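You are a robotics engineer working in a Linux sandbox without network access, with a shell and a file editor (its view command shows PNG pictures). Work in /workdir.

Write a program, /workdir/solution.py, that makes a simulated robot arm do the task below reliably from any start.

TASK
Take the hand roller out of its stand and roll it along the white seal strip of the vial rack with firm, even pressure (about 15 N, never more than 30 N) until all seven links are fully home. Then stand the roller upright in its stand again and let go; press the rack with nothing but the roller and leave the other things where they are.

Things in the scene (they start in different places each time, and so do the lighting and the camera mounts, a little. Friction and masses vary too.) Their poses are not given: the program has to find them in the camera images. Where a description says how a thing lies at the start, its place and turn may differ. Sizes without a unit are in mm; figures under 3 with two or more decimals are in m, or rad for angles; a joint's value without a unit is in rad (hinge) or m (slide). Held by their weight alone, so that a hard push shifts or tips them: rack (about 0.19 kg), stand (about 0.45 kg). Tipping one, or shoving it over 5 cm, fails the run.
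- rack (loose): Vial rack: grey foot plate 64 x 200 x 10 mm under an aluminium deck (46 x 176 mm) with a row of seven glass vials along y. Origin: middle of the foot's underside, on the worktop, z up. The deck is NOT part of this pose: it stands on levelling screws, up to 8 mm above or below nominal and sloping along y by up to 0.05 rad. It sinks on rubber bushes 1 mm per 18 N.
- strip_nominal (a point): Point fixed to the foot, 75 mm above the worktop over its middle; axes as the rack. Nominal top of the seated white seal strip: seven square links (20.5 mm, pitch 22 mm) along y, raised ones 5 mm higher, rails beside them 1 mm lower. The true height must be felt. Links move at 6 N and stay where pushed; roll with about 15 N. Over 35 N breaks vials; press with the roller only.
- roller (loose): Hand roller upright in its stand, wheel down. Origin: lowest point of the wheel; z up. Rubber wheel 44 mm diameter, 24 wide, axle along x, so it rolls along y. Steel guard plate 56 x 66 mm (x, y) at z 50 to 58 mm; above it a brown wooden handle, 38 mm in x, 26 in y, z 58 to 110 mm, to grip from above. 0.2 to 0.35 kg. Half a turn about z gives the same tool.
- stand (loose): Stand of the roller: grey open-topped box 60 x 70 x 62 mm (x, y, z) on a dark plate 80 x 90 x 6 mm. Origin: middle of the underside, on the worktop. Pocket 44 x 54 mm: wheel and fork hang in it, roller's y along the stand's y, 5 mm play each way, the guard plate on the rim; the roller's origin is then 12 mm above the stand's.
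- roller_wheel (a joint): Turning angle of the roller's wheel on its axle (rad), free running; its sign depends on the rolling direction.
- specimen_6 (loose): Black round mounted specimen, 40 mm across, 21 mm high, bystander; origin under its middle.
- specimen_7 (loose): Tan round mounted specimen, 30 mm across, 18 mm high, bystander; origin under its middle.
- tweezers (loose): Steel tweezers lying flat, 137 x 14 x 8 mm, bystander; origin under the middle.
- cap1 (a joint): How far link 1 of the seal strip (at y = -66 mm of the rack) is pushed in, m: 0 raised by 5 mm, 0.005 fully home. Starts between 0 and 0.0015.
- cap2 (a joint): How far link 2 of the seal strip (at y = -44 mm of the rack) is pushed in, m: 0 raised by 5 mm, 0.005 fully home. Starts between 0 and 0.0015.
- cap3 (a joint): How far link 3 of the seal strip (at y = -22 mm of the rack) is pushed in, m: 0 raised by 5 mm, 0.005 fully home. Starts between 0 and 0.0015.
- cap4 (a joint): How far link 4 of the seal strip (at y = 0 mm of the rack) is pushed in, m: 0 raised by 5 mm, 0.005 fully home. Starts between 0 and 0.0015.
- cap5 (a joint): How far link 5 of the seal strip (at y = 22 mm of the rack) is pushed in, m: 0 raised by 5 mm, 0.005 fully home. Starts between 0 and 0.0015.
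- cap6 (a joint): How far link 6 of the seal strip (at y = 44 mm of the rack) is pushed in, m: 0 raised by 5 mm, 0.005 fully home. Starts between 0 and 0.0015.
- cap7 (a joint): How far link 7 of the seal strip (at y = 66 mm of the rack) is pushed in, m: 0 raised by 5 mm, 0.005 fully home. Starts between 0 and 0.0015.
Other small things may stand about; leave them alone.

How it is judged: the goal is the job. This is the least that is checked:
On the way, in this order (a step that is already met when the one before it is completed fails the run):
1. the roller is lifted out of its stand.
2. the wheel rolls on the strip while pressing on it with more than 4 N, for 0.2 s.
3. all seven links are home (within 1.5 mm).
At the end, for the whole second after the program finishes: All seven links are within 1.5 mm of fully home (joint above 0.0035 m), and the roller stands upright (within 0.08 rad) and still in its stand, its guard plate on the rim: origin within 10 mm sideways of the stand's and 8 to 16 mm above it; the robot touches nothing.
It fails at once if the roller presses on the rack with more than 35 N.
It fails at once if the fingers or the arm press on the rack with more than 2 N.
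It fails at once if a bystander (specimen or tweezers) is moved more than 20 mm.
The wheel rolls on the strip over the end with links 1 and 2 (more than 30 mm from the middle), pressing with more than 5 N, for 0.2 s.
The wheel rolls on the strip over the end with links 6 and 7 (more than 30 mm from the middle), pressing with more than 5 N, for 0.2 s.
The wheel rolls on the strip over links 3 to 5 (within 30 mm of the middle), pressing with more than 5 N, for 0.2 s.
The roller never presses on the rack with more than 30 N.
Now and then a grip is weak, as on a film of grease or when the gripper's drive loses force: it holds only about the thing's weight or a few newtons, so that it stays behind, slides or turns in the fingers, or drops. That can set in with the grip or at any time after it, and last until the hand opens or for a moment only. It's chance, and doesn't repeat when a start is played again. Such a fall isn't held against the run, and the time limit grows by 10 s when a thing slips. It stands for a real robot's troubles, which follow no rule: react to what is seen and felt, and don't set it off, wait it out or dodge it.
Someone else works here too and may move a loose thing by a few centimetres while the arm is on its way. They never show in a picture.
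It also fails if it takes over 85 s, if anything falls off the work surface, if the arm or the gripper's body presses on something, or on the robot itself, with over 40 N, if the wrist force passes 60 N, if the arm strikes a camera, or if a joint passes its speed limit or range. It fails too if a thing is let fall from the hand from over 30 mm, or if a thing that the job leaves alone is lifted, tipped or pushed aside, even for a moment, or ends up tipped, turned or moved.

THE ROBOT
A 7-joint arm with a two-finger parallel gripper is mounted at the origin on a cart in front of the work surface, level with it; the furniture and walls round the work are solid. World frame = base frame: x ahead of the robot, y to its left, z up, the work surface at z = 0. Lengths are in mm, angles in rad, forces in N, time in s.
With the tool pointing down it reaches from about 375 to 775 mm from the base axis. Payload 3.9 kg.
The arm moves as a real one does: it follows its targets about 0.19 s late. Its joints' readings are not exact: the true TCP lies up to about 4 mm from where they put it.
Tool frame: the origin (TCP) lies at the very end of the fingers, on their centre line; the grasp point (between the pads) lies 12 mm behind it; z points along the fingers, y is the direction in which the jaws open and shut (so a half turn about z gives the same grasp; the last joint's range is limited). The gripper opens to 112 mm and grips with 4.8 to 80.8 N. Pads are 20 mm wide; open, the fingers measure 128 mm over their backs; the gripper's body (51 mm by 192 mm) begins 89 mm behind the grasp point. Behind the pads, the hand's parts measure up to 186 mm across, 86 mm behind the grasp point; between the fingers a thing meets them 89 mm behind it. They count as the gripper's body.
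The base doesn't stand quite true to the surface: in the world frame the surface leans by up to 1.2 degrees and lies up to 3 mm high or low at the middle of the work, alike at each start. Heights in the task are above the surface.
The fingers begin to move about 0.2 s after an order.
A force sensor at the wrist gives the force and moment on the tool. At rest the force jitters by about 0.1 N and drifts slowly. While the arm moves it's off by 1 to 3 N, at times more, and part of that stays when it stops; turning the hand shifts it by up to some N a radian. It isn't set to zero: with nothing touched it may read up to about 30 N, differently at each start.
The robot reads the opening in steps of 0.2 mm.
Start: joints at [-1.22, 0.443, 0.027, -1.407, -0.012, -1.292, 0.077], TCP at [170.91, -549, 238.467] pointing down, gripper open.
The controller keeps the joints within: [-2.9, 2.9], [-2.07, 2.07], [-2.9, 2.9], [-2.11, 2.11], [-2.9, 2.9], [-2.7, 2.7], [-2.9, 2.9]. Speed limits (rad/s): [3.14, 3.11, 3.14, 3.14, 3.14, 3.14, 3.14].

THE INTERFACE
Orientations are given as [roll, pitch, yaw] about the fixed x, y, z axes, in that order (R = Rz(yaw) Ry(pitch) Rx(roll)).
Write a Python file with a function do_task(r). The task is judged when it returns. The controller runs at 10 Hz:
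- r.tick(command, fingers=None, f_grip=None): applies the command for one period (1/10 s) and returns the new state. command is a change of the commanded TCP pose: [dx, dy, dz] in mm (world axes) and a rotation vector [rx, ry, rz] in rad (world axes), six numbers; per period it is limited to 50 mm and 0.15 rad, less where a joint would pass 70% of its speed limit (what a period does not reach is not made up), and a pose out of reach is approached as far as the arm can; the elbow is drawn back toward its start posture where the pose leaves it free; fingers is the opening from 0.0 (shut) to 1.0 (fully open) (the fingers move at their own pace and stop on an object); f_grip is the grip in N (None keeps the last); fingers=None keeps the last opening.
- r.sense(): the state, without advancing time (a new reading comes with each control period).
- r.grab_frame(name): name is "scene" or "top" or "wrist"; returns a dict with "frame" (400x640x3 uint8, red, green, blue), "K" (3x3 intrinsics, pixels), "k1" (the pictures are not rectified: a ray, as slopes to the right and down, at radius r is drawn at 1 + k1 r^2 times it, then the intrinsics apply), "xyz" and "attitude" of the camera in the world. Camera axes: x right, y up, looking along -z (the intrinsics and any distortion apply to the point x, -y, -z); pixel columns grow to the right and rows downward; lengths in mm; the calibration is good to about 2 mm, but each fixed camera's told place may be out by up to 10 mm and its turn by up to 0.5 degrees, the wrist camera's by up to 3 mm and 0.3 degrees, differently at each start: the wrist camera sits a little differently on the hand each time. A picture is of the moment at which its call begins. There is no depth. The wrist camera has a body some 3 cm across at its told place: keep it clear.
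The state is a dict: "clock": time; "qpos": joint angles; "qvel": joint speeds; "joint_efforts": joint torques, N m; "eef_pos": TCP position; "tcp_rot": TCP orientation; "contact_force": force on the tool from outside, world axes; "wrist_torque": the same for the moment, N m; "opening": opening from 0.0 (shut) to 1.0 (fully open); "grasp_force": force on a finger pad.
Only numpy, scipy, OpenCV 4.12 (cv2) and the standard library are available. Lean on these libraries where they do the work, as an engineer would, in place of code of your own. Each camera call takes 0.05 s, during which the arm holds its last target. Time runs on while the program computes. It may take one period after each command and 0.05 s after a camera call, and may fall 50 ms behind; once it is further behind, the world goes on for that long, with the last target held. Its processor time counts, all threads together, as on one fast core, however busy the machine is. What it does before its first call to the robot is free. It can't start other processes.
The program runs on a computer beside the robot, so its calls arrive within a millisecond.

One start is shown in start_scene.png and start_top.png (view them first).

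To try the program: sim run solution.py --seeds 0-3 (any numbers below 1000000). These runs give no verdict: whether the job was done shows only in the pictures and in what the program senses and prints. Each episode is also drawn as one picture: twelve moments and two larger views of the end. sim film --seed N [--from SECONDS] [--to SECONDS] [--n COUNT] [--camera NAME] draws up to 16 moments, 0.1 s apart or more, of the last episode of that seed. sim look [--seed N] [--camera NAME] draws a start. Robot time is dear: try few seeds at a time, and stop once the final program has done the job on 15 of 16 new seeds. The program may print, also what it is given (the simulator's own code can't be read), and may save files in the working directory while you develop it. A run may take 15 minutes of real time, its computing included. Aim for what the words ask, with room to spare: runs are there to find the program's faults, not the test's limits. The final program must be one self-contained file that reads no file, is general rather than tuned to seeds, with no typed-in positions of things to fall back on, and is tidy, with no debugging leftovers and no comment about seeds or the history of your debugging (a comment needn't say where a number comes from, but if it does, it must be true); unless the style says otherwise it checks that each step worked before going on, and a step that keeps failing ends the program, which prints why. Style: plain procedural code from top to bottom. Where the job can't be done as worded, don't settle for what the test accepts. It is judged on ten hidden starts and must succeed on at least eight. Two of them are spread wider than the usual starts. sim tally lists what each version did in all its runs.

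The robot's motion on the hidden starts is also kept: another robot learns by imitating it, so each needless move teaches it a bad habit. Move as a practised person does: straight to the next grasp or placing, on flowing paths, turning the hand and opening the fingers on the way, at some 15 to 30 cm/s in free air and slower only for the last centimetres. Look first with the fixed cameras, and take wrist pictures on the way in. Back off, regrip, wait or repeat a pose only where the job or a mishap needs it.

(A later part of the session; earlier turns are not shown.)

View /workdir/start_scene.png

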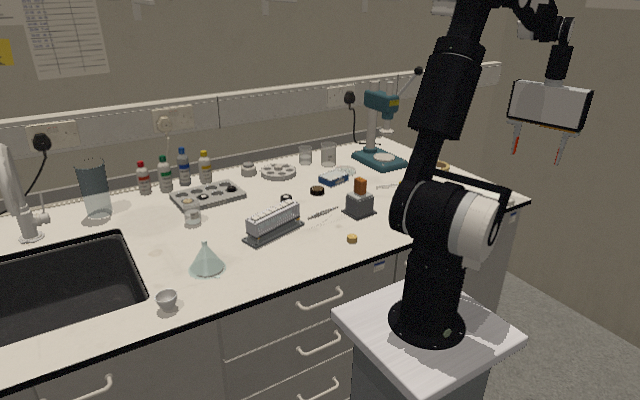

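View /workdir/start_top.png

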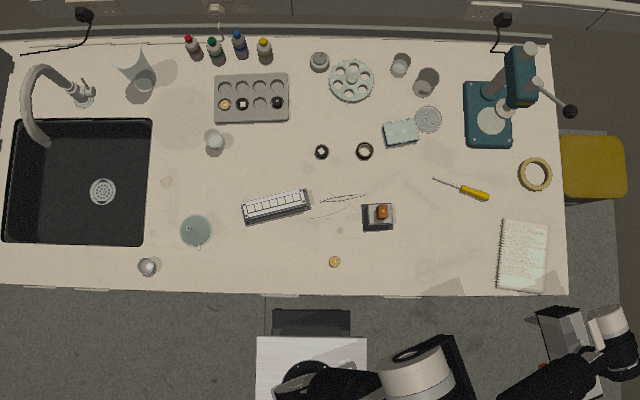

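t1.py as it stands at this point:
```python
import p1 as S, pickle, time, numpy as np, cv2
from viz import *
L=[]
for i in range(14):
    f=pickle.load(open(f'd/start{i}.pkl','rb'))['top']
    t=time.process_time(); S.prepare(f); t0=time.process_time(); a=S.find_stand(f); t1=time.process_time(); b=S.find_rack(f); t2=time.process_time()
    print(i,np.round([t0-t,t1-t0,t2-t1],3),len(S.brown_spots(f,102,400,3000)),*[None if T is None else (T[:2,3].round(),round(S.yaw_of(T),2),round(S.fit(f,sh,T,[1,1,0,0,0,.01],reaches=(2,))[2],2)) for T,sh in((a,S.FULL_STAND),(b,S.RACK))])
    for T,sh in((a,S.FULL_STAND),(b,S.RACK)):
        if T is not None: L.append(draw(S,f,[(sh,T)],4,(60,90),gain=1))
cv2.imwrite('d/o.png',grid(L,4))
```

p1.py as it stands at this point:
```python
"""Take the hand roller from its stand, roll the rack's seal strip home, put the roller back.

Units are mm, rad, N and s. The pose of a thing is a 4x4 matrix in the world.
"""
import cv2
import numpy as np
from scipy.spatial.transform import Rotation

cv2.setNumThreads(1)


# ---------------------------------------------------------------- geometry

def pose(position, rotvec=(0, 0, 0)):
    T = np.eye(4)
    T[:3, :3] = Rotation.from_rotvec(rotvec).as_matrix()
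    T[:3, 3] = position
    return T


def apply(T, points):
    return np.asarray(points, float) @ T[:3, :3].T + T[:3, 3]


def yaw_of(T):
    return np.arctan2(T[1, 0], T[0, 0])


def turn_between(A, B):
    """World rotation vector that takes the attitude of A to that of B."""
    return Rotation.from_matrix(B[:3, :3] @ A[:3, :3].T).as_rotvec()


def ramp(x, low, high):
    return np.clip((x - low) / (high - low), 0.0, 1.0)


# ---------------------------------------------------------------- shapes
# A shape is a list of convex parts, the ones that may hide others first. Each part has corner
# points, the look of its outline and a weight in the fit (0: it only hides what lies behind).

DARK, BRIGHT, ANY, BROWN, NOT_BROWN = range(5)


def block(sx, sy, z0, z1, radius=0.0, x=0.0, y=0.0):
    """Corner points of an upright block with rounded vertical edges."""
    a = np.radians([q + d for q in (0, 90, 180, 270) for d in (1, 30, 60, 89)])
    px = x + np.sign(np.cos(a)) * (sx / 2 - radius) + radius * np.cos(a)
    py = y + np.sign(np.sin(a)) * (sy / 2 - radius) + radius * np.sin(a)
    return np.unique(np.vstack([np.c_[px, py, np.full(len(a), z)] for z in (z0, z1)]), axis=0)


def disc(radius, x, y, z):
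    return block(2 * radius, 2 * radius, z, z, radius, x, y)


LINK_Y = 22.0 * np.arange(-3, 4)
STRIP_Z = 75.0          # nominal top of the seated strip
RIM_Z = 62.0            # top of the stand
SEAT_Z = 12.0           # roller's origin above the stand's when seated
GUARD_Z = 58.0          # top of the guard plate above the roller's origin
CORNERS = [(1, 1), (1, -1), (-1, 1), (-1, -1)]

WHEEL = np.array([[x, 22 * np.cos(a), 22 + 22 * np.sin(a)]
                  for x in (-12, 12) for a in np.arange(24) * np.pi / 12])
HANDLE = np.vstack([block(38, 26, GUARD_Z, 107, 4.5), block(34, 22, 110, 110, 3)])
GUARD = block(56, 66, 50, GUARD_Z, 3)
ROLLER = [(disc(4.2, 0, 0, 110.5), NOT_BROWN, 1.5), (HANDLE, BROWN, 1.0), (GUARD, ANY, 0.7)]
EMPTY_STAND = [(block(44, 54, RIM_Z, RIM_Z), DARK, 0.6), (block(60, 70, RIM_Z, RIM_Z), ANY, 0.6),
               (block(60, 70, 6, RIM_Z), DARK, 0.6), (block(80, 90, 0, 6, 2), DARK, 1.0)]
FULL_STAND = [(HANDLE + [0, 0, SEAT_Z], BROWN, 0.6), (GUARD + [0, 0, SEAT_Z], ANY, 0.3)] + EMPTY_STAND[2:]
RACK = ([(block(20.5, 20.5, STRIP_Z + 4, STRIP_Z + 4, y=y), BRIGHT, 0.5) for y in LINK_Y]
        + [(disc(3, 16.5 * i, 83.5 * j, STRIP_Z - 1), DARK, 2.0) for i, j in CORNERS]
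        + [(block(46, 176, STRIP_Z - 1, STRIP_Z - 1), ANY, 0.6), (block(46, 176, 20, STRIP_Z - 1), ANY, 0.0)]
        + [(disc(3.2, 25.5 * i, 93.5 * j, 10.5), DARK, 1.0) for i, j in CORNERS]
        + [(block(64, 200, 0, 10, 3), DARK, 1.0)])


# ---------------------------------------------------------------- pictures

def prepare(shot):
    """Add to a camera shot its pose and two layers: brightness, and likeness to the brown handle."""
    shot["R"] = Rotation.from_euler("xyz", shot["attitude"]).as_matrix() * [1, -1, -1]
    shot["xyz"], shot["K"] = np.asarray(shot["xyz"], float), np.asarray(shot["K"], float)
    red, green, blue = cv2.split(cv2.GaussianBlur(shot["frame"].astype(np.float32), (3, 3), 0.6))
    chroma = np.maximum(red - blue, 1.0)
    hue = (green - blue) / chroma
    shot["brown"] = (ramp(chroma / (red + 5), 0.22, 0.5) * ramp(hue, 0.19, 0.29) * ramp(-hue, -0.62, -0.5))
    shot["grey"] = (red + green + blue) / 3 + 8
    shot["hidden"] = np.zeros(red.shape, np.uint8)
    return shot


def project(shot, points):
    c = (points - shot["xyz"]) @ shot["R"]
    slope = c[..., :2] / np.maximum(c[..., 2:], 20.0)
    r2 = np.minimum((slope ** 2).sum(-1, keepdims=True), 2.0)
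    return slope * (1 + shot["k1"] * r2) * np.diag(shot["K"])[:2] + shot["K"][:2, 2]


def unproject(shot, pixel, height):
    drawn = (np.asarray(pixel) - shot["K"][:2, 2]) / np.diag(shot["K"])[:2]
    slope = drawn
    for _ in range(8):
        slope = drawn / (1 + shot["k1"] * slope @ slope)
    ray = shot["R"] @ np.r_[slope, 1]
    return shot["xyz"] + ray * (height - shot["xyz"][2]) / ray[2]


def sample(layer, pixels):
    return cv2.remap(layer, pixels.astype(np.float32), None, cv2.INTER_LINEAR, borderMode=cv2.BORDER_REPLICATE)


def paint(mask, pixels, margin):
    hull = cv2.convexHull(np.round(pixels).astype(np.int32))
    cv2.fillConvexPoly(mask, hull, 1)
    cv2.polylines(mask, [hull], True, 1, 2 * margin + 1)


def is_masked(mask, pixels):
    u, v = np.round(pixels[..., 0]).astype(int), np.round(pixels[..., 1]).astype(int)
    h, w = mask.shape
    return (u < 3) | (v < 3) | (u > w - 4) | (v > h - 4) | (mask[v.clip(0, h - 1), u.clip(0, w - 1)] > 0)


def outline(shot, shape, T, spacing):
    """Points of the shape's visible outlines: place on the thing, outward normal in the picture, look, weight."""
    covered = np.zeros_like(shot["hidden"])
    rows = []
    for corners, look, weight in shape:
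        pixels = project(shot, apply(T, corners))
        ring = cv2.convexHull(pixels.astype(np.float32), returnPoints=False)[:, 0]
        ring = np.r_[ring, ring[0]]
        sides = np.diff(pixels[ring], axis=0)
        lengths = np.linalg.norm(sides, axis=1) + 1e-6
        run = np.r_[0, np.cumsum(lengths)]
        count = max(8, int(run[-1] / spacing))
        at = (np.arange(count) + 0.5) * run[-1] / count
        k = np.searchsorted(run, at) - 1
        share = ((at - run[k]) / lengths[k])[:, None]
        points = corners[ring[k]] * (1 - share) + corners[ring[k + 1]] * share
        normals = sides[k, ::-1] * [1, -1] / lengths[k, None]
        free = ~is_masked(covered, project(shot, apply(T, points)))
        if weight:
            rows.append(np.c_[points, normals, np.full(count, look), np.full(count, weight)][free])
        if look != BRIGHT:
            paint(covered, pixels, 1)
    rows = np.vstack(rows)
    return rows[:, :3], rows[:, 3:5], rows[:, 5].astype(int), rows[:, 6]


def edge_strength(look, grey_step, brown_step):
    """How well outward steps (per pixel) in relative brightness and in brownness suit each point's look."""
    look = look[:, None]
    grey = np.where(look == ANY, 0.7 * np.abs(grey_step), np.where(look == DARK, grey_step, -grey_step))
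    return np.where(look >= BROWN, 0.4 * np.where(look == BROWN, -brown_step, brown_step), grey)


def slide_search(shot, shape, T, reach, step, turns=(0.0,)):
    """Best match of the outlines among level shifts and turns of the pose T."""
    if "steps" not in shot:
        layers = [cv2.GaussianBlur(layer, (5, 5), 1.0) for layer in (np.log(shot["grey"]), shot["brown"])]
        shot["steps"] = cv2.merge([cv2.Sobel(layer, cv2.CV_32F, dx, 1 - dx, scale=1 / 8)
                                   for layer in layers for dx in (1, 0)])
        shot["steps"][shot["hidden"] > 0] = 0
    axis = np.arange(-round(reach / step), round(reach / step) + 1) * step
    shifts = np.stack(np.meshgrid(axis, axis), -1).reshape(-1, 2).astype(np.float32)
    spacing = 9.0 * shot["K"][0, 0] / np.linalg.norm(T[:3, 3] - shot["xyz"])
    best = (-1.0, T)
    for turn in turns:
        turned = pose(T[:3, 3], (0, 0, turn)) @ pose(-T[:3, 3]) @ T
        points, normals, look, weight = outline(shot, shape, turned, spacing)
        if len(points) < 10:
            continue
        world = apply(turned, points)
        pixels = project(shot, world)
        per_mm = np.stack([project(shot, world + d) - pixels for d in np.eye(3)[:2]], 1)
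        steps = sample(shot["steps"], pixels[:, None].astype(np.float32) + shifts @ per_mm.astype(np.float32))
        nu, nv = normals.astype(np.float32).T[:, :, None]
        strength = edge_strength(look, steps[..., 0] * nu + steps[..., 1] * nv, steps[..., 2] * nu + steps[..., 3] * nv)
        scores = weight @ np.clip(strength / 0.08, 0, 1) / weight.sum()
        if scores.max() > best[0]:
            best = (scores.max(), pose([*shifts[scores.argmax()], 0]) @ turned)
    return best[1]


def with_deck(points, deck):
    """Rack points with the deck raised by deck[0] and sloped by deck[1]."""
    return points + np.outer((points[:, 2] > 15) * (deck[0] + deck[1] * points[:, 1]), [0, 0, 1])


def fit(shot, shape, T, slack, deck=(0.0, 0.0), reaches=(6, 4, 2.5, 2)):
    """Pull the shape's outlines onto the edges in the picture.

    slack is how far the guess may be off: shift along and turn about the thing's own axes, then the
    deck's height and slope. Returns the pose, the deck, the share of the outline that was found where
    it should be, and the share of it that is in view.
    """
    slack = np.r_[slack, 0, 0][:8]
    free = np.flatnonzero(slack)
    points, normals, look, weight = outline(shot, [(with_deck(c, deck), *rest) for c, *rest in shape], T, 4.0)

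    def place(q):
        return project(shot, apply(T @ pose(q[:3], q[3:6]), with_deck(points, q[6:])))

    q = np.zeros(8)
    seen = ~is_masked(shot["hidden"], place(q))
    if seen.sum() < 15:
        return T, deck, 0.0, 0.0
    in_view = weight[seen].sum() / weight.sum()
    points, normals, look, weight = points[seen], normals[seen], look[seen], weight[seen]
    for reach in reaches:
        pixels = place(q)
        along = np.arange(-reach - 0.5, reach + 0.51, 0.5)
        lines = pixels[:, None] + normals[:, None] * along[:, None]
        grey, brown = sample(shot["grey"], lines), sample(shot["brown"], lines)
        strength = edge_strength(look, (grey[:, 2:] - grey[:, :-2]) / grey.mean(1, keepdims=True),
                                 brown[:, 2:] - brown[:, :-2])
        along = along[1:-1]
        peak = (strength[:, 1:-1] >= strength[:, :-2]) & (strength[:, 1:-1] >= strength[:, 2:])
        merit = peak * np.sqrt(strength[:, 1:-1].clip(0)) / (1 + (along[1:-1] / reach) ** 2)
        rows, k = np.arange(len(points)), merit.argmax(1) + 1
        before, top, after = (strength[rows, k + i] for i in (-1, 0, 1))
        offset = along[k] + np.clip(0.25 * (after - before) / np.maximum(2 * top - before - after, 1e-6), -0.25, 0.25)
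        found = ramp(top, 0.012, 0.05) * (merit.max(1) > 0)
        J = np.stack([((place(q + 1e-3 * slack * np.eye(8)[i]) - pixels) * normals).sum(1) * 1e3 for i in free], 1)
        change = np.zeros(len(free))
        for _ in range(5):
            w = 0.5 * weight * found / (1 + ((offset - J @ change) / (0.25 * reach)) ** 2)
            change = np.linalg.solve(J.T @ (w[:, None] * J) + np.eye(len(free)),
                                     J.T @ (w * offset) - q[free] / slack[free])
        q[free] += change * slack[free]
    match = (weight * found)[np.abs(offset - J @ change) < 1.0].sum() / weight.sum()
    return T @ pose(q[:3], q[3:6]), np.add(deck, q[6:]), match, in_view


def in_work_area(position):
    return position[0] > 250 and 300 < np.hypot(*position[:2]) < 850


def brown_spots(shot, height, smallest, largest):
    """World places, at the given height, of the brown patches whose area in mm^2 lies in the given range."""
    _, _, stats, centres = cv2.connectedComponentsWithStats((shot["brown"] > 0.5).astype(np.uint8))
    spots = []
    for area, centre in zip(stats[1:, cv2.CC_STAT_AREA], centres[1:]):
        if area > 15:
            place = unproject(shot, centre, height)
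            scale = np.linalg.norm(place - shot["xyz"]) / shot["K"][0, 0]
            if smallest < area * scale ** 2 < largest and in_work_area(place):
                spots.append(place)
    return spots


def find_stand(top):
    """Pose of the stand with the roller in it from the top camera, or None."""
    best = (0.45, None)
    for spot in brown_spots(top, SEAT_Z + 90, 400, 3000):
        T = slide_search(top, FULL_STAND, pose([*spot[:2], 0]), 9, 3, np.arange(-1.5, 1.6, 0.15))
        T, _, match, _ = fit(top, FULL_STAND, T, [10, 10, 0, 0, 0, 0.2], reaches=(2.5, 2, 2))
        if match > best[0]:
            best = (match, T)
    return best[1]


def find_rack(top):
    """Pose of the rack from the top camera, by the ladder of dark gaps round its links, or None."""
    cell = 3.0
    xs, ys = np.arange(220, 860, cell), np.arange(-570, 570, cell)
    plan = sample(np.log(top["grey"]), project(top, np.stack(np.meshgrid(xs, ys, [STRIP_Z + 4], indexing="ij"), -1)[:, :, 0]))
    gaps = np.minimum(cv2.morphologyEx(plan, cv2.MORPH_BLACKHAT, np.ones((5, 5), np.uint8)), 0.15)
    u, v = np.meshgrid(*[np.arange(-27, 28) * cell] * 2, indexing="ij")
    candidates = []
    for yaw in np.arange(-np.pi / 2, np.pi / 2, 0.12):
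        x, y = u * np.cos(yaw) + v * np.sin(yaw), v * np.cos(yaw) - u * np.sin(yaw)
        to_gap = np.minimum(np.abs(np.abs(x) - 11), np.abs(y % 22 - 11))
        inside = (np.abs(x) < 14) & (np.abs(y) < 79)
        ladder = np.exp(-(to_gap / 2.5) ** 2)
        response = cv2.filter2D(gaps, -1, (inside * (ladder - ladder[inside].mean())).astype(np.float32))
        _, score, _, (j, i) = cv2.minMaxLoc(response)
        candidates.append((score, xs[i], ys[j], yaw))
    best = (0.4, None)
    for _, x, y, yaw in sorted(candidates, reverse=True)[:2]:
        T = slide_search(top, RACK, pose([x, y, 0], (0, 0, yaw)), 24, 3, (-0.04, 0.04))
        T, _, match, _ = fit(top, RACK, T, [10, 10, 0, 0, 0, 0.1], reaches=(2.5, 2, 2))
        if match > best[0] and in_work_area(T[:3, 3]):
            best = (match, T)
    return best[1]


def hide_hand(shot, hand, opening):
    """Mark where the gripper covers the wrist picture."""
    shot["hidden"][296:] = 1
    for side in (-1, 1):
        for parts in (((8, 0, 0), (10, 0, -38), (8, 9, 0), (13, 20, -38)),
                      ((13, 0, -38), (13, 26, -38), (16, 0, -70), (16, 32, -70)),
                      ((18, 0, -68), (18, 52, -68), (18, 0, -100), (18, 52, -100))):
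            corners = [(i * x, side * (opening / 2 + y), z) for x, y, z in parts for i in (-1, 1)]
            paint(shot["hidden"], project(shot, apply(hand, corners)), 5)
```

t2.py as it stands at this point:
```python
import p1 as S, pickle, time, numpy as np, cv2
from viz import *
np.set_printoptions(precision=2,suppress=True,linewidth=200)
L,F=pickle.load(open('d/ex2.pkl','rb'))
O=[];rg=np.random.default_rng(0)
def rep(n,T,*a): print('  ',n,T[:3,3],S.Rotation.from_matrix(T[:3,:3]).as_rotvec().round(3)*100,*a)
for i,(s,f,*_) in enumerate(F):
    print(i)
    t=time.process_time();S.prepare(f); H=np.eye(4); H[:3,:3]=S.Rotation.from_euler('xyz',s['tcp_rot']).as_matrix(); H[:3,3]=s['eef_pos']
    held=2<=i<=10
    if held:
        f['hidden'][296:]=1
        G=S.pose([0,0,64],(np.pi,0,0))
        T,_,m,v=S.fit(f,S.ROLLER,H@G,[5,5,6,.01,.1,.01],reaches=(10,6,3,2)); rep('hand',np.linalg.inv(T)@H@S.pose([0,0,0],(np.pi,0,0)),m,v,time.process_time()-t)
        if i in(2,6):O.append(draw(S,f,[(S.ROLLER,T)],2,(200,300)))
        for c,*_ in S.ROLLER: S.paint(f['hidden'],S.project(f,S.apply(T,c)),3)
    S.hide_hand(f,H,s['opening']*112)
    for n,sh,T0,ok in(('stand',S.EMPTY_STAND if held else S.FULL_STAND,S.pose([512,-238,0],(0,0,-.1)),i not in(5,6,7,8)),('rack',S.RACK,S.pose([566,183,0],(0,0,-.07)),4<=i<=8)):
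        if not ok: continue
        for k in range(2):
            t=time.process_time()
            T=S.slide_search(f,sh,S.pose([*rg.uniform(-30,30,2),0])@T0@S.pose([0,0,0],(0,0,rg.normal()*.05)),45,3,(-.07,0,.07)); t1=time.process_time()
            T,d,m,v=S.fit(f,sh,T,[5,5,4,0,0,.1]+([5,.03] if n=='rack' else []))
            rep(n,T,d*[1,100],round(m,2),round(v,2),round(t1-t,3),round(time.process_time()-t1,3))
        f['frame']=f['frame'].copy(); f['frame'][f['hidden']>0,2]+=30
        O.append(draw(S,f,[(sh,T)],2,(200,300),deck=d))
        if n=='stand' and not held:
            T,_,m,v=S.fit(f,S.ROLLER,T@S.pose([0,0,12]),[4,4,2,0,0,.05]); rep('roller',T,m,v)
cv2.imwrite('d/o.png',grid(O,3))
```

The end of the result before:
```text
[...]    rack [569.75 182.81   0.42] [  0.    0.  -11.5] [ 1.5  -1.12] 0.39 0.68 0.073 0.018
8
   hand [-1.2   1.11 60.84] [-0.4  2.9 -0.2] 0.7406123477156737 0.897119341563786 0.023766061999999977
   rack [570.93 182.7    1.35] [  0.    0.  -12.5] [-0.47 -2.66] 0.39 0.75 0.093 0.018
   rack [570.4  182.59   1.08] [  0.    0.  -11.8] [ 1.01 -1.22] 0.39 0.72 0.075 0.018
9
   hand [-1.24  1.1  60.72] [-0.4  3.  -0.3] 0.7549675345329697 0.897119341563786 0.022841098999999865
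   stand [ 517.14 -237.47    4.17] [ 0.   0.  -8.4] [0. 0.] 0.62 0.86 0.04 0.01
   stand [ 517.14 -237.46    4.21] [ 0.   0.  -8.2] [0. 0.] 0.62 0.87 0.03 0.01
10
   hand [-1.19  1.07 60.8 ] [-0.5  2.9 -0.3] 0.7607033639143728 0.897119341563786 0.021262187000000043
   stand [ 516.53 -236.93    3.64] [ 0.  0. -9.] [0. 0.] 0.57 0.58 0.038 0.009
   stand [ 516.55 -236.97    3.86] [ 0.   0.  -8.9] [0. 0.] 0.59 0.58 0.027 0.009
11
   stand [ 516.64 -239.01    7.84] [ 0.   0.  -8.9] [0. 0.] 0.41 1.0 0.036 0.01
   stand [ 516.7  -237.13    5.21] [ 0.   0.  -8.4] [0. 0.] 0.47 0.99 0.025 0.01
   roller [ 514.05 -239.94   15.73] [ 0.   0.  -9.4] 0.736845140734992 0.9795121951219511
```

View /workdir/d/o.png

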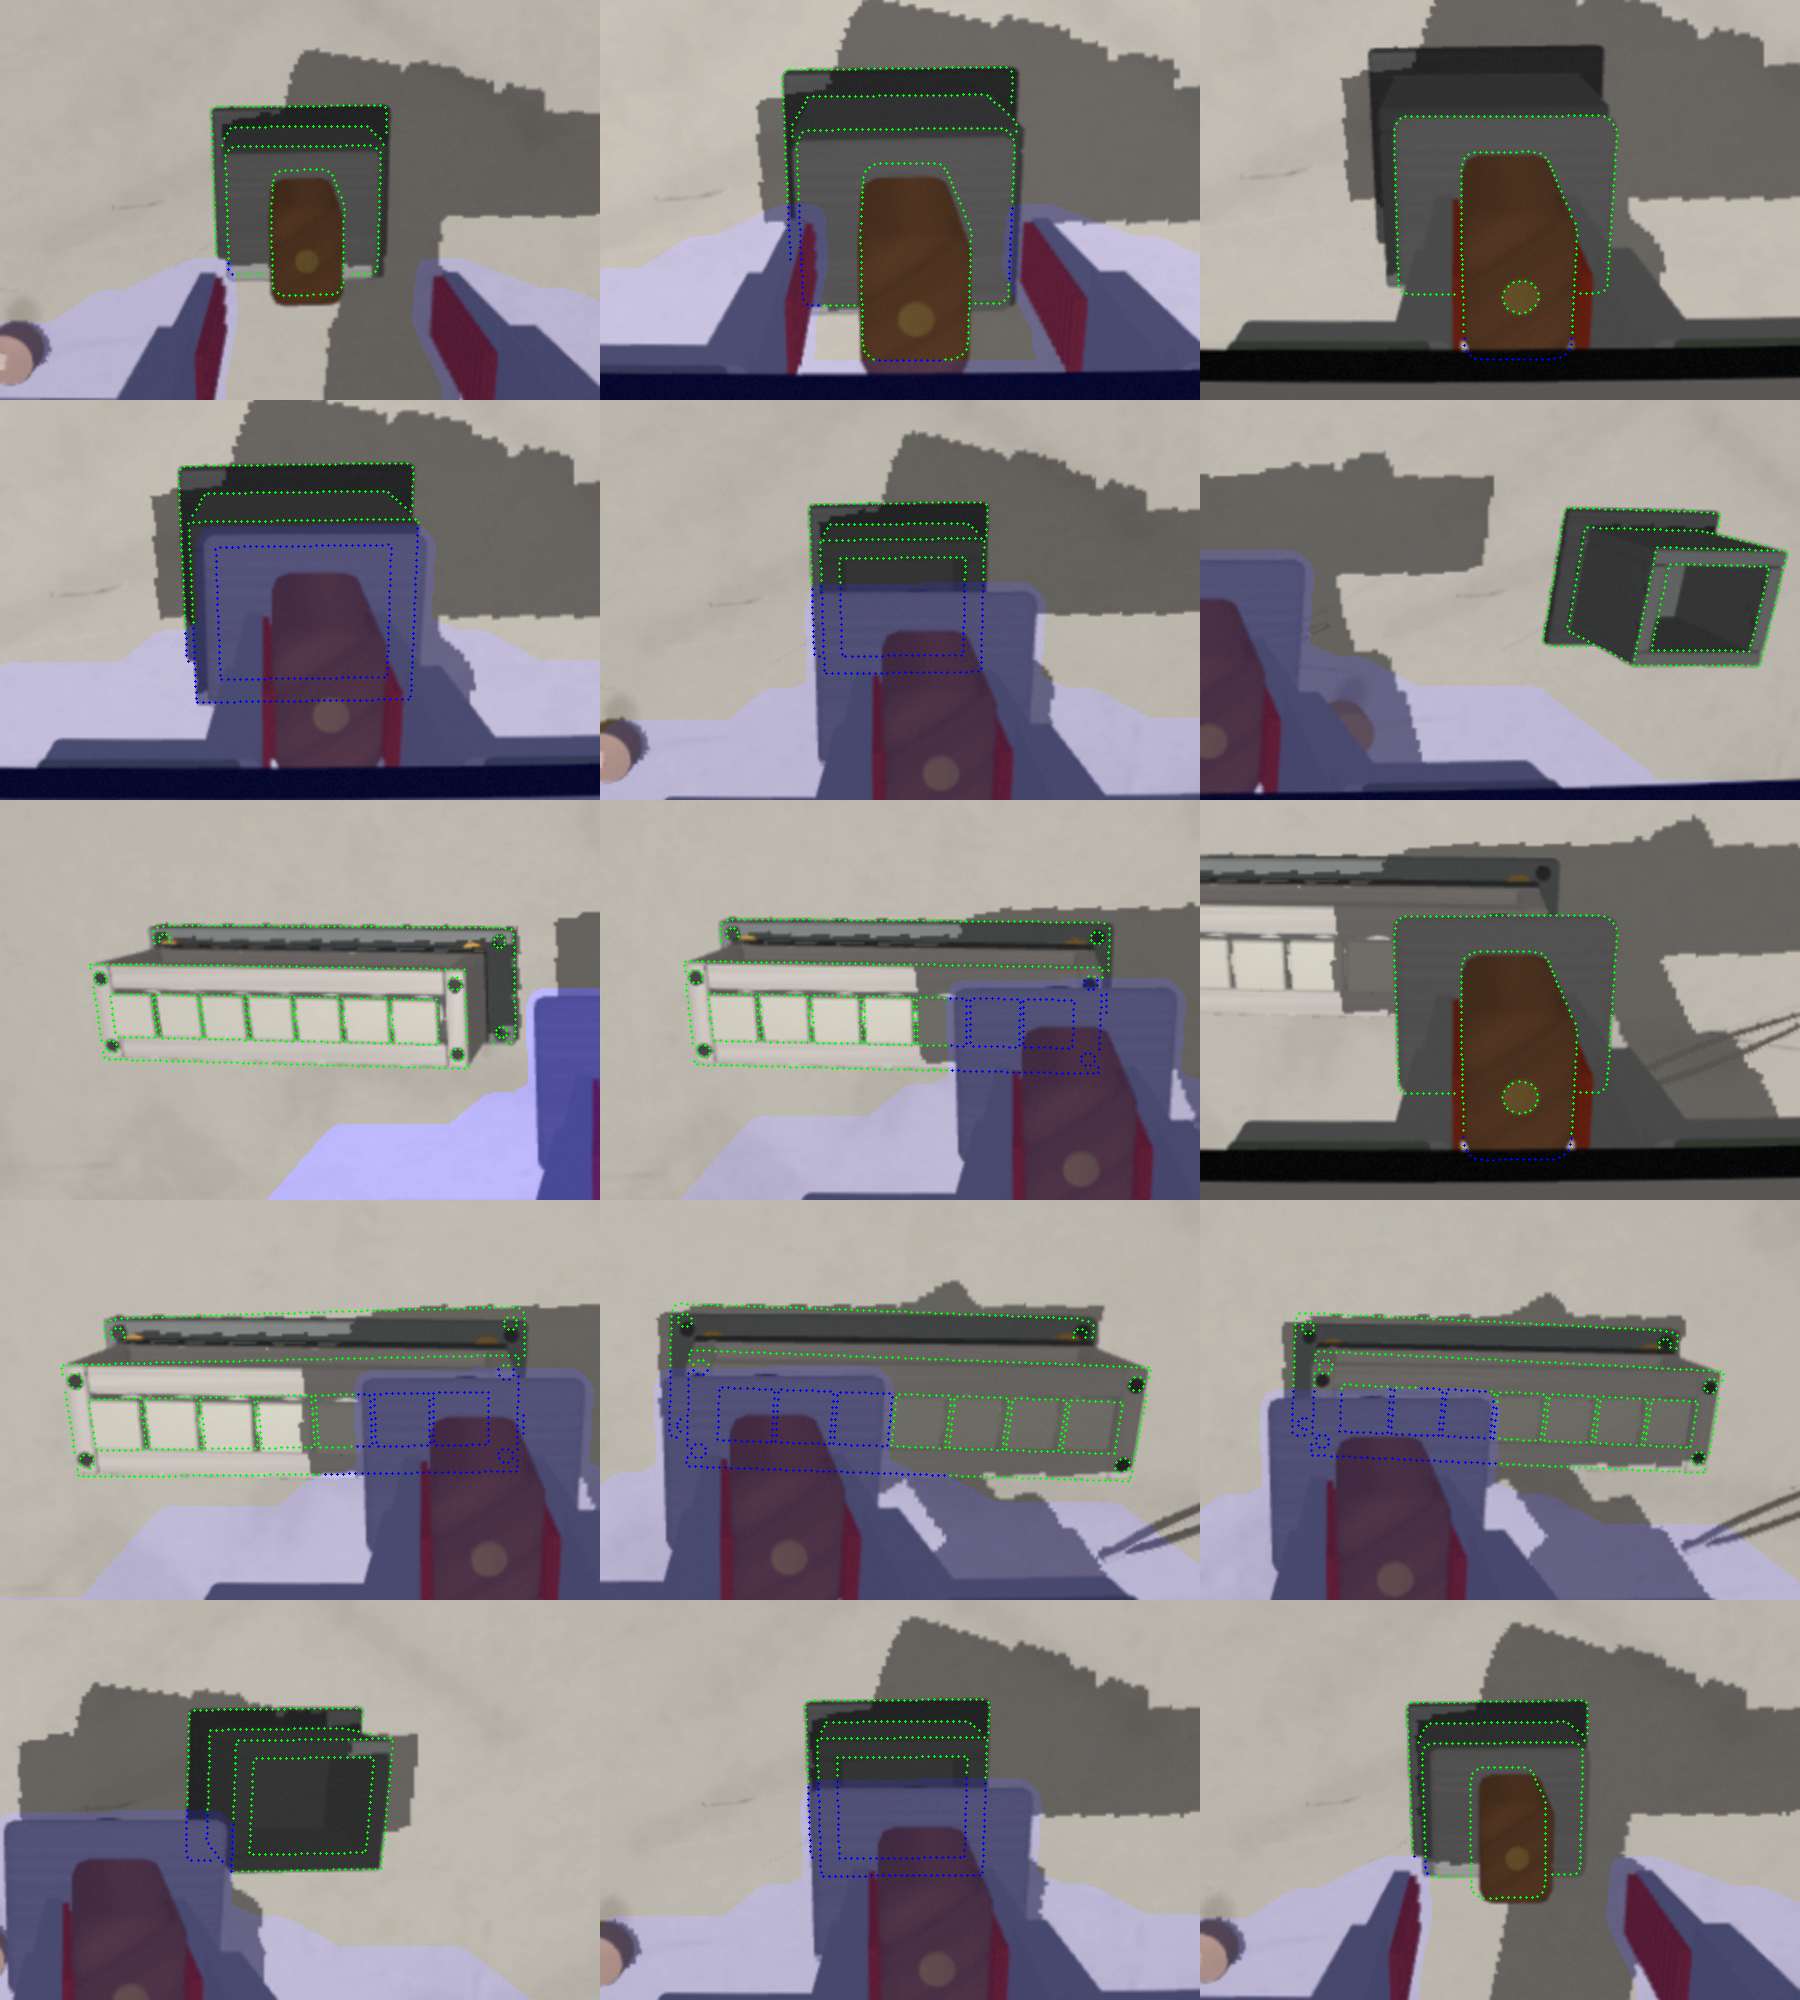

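```bash
cd /workdir; python3 - <<'E'
s=open('p1.py').read()
a=s.index('def slide_search'); b=s.index('def with_deck')
s=s[:a]+'''def slide_search(shot, shape, T, reach, swing):
    """Best match of the outlines among level shifts (up to reach) and small turns (up to swing) of the pose T."""
    if "steps" not in shot:
        layers = [cv2.GaussianBlur(layer, (5, 5), 1.0) for layer in (np.log(shot["grey"]), shot["brown"])]
        shot["steps"] = cv2.merge([cv2.Sobel(layer, cv2.CV_32F, dx, 1 - dx, scale=1 / 8)
                                   for layer in layers for dx in (1, 0)])
        shot["steps"][shot["hidden"] > 0] = 0
    cell = 2.5
    points, normals, look, weight = outline(shot, shape, T, 3.0)
    if len(points) < 20:
        return T
    picks = np.searchsorted(np.cumsum(weight), (np.arange(110) + 0.5) / 110 * weight.sum())
    world, normals, look = apply(T, points[picks]), normals[picks].astype(np.float32), look[picks]
    arms = (world - T[:3, 3])[:, :2]
    longest = np.linalg.norm(arms, axis=1).max()
    inner, rim = int(reach / cell), int(swing * longest / cell) + 2
    axis = np.arange(-inner - rim, inner + rim + 1, dtype=np.float32) * np.float32(cell)
    shifts = np.stack(np.meshgrid(axis, axis, indexing="ij"), -1).reshape(-1, 2)
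    pixels = project(shot, world)
    per_mm = np.stack([project(shot, world + d) - pixels for d in np.eye(3)[:2]], 1).astype(np.float32)
    steps = sample(shot["steps"], pixels[:, None].astype(np.float32) + shifts @ per_mm)
    nu, nv = normals.T[:, :, None]
    strength = edge_strength(look, steps[..., 0] * nu + steps[..., 1] * nv, steps[..., 2] * nu + steps[..., 3] * nv)
    table = np.clip(strength, 0, 0.08).reshape(len(picks), len(axis), len(axis))
    windows = np.lib.stride_tricks.sliding_window_view(table, (2 * inner + 1,) * 2, axis=(1, 2))
    turns = np.linspace(-swing, swing, 2 * rim + 1)
    scores = []
    for turn in turns:
        moved = np.round((arms @ [[np.cos(turn), np.sin(turn)], [-np.sin(turn), np.cos(turn)]] - arms) / cell)
        scores.append(windows[np.arange(len(picks)), *(rim + moved.astype(int)).T].sum(0))
    k, i, j = np.unravel_index(np.argmax(scores), np.shape(scores))
    return pose(T[:3, 3] + [(i - inner) * cell, (j - inner) * cell, 0], (0, 0, turns[k])) @ pose(-T[:3, 3]) @ T


'''+s[b:]
s=s.replace("windows[np.arange(len(picks)), *(rim + moved.astype(int)).T].sum(0)","windows[(np.arange(len(picks)), *(rim + moved.astype(int)).T)].sum(0)")
s=s.replace('''        T = slide_search(top, FULL_STAND, pose([*spot[:2], 0]), 9, 3, np.arange(-1.5, 1.6, 0.15))
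        T, _, match, _ = fit(top, FULL_STAND, T, [10, 10, 0, 0, 0, 0.2], reaches=(2.5, 2, 2))
        if match > best[0]:
            best = (match, T)
''','''        for yaw in np.arange(-2, 3) * np.pi / 5:
            T = slide_search(top, FULL_STAND, pose([*spot[:2], 0], (0, 0, yaw)), 10, 0.32)
            T, _, match, _ = fit(top, FULL_STAND, T, [10, 10, 0, 0, 0, 0.2], reaches=(2.5, 2, 2))
            if match > best[0]:
                best = (match, T)
''').replace("24, 3, (-0.04, 0.04))","28, 0.15)").replace("reverse=True)[:2]","reverse=True)[:3]")
s=s.replace('''((8, 0, 0), (10, 0, -38), (8, 9, 0), (13, 20, -38)),
                      ((13, 0, -38), (13, 26, -38), (16, 0, -70), (16, 32, -70)),
                      ((18, 0, -68), (18, 52, -68), (18, 0, -100), (18, 52, -100))):''','''((8, 0, 0), (8, 7, 0), (11, 0, -38), (11, 13, -38)),
                      ((11, 0, -38), (11, 19, -38), (13, 0, -85), (13, 22, -85)),
                      ((14, 0, -85), (14, 48, -85), (14, 0, -100), (14, 48, -100))):''')
open('p1.py','w').write(s)
E
sed -i 's/,45,3,(-.07,0,.07))/,45,.25)/; s/rg.normal()\*.05/rg.normal()*.1/' t2.py; python3 t1.py | cut -c1-150; python3 t2.py | grep -v hand
```

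View /workdir/d/o.png

```text
0 [0.012 0.054 0.241] 1 (array([ 521., -240.]), np.float64(-0.12), np.float64(0.95)) (array([577., 181.]), np.float64(-0.1), np.float64(0.85))
1 [0.01  0.055 0.242] 1 (array([494.,  93.]), np.float64(-0.06), np.float64(0.8)) (array([ 569., -178.]), np.float64(0.17), np.float64(0.88))
2 [0.009 0.054 0.241] 1 (array([ 556., -104.]), np.float64(-0.26), np.float64(0.99)) (array([542.,  92.]), np.float64(-0.32), np.float64(0.91))
3 [0.011 0.056 0.235] 1 (array([522.,  46.]), np.float64(-0.2), np.float64(0.94)) (array([ 507., -176.]), np.float64(0.42), np.float64(0.96))
4 [0.016 0.092 0.363] 1 (array([ 504., -280.]), np.float64(-0.21), np.float64(0.95)) (array([621.,  73.]), np.float64(-0.43), np.float64(0.89))
5 [0.013 0.088 0.362] 1 (array([456., 219.]), np.float64(-0.27), np.float64(0.94)) (array([ 535., -279.]), np.float64(-0.32), np.float64(0.87))
6 [0.015 0.089 0.355] 1 (array([588.,  97.]), np.float64(0.24), np.float64(0.78)) (array([ 410., -156.]), np.float64(-0.23), np.float64(0.88))
7 [0.014 0.088 0.358] 1 (array([ 530., -259.]), np.float64(0.2), np.float64(0.86)) (array([606., 198.]), np.float64(-0.03), np.float64(0.85))
8 [0.016 0.089 0.357] 1 (array([ 438., -110.]), np.float64(-0.08), np.float64(0.9)) (array([609.,  93.]), np.float64(-0.14), np.float64(0.87))
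9 [0.015 0.084 0.356] 1 (array([ 513., -262.]), np.float64(-0.09), np.float64(0.87)) (array([540., 129.]), np.float64(0.61), np.float64(0.6))
10 [0.016 0.09  0.356] 1 (array([493., 216.]), np.float64(-0.2), np.float64(0.9)) (array([ 349., -270.]), np.float64(-0.36), np.float64(0.84))
11 [0.015 0.092 0.359] 1 (array([ 560., -236.]), np.float64(-0.22), np.float64(0.91)) (array([558., 193.]), np.float64(-0.38), np.float64(0.88))
12 [0.014 0.084 0.362] 1 (array([399., 217.]), np.float64(-0.23), np.float64(0.94)) (array([ 450., -302.]), np.float64(-0.14), np.float64(0.89))
13 [0.014 0.086 0.355] 1 (array([667., 221.]), np.float64(-0.3), np.float64(0.9)) (array([ 533., -165.]), np.float64(-0.42), np.float64(0.96))
0
   stand [ 516.04 -236.19   -2.03] [ 0.   0.  -8.7] [0. 0.] 0.63 0.99 0.039 0.012
   stand [ 516.1  -236.26   -1.29] [ 0.   0.  -8.8] [0. 0.] 0.61 0.98 0.027 0.011
   roller [ 513.26 -235.49   11.46] [ 0.   0.  -7.7] 0.7211232562929745 0.978483606557377
1
   stand [ 516.02 -236.39   -0.83] [ 0.   0.  -8.6] [0. 0.] 0.53 0.85 0.038 0.011
   stand [ 516.   -236.4    -0.89] [ 0.   0.  -8.5] [0. 0.] 0.5 0.9 0.028 0.011
   roller [ 513.33 -235.81   13.07] [ 0.   0.  -7.4] 0.6981985754271345 0.8247422680412372
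2
   stand [ 534.03 -227.83    0.89] [ 0.   0.  -8.3] [0. 0.] 0.27 0.73 0.035 0.011
   stand [ 516.97 -226.38    0.44] [ 0.   0.  -8.3] [0. 0.] 0.42 0.59 0.024 0.01
3
   stand [ 516.49 -236.89    3.43] [ 0.   0.  -8.5] [0. 0.] 0.52 0.61 0.034 0.011
   stand [ 516.48 -237.      3.81] [ 0.   0.  -8.4] [0. 0.] 0.53 0.6 0.023 0.009
4
   stand [ 517.99 -239.64    2.41] [ 0.   0.  -9.2] [0. 0.] 0.8 1.0 0.037 0.01
   stand [ 518.11 -239.37    2.67] [ 0.   0.  -9.2] [0. 0.] 0.83 1.0 0.023 0.01
   rack [565.65 184.97  -2.13] [ 0.   0.  -8.4] [ 4.21 -2.52] 0.71 1.0 0.048 0.02
   rack [565.68 184.8   -2.48] [ 0.   0.  -8.4] [ 4.9  -2.75] 0.71 1.0 0.04 0.021
5
   rack [567.04 183.8   -0.19] [ 0.   0.  -8.4] [ 2.59 -2.1 ] 0.57 0.74 0.054 0.018
   rack [566.97 183.84  -0.47] [ 0.   0.  -8.4] [ 3.11 -2.51] 0.57 0.74 0.041 0.019
6
   rack [567.01 183.77   0.02] [ 0.   0.  -8.4] [ 1.04 -1.3 ] 0.58 0.7 0.052 0.019
   rack [567.01 183.78  -0.04] [ 0.   0.  -8.4] [ 1.12 -1.4 ] 0.57 0.71 0.041 0.019
7
   rack [569.33 182.81   0.5 ] [  0.    0.  -10.9] [ 1.24 -1.33] 0.37 0.7 0.057 0.021
   rack [568.25 182.42   1.39] [ 0.   0.  -8.4] [-2.3  -2.19] 0.48 0.68 0.043 0.02
8
   rack [568.49 182.52   2.75] [ 0.   0.  -8.4] [-0.37 -1.03] 0.55 0.72 0.056 0.018
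   rack [568.45 182.55   2.28] [ 0.   0.  -8.5] [-0.27 -1.46] 0.54 0.72 0.04 0.019
9
   stand [ 517.19 -237.5     4.16] [ 0.   0.  -8.5] [0. 0.] 0.61 0.88 0.038 0.012
   stand [ 517.1  -237.51    4.11] [ 0.   0.  -8.3] [0. 0.] 0.63 0.89 0.023 0.01
10
   stand [ 516.53 -236.99    3.81] [ 0.   0.  -8.7] [0. 0.] 0.58 0.59 0.037 0.01
   stand [ 516.54 -236.92    3.81] [ 0.  0. -9.] [0. 0.] 0.59 0.59 0.023 0.009
11
   stand [ 516.09 -239.98    3.32] [ 0.   0.  -9.1] [0. 0.] 0.44 1.0 0.036 0.011
   stand [ 516.7  -237.32    6.79] [ 0.   0.  -8.2] [0. 0.] 0.45 0.99 0.022 0.011
   roller [ 514.17 -239.93   16.64] [ 0.   0.  -9.5] 0.7213425712217183 0.9793713163064832
```

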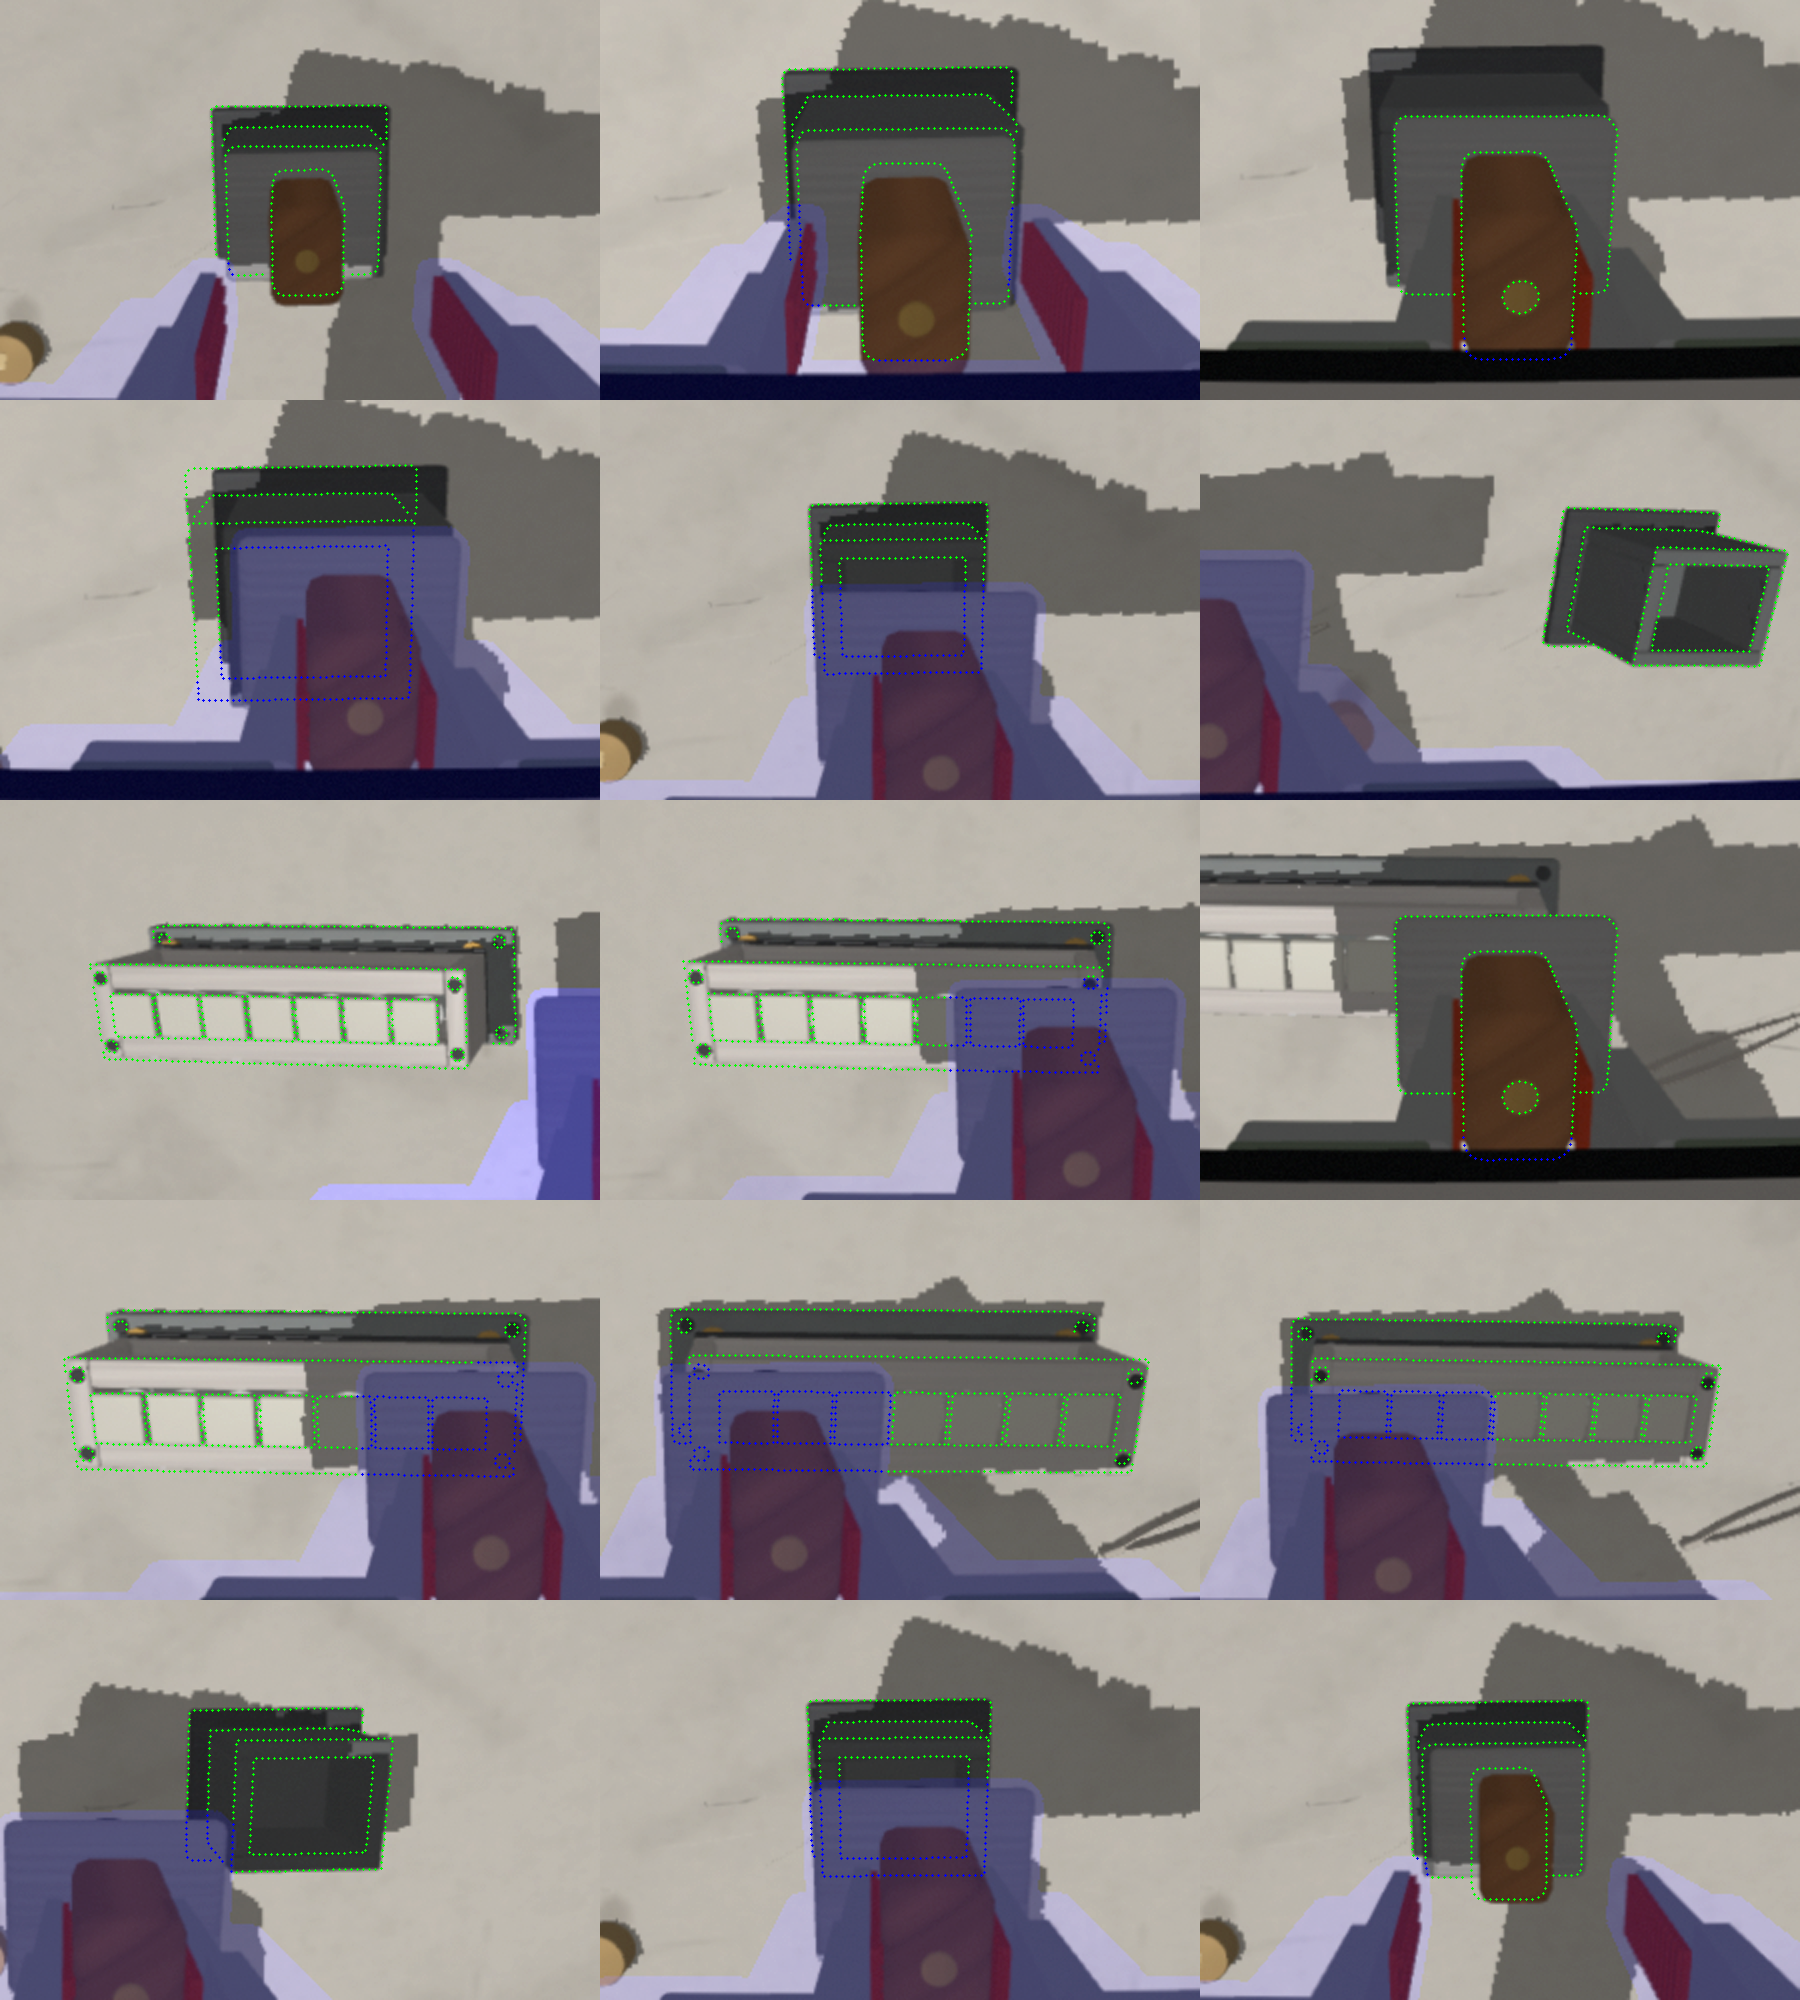

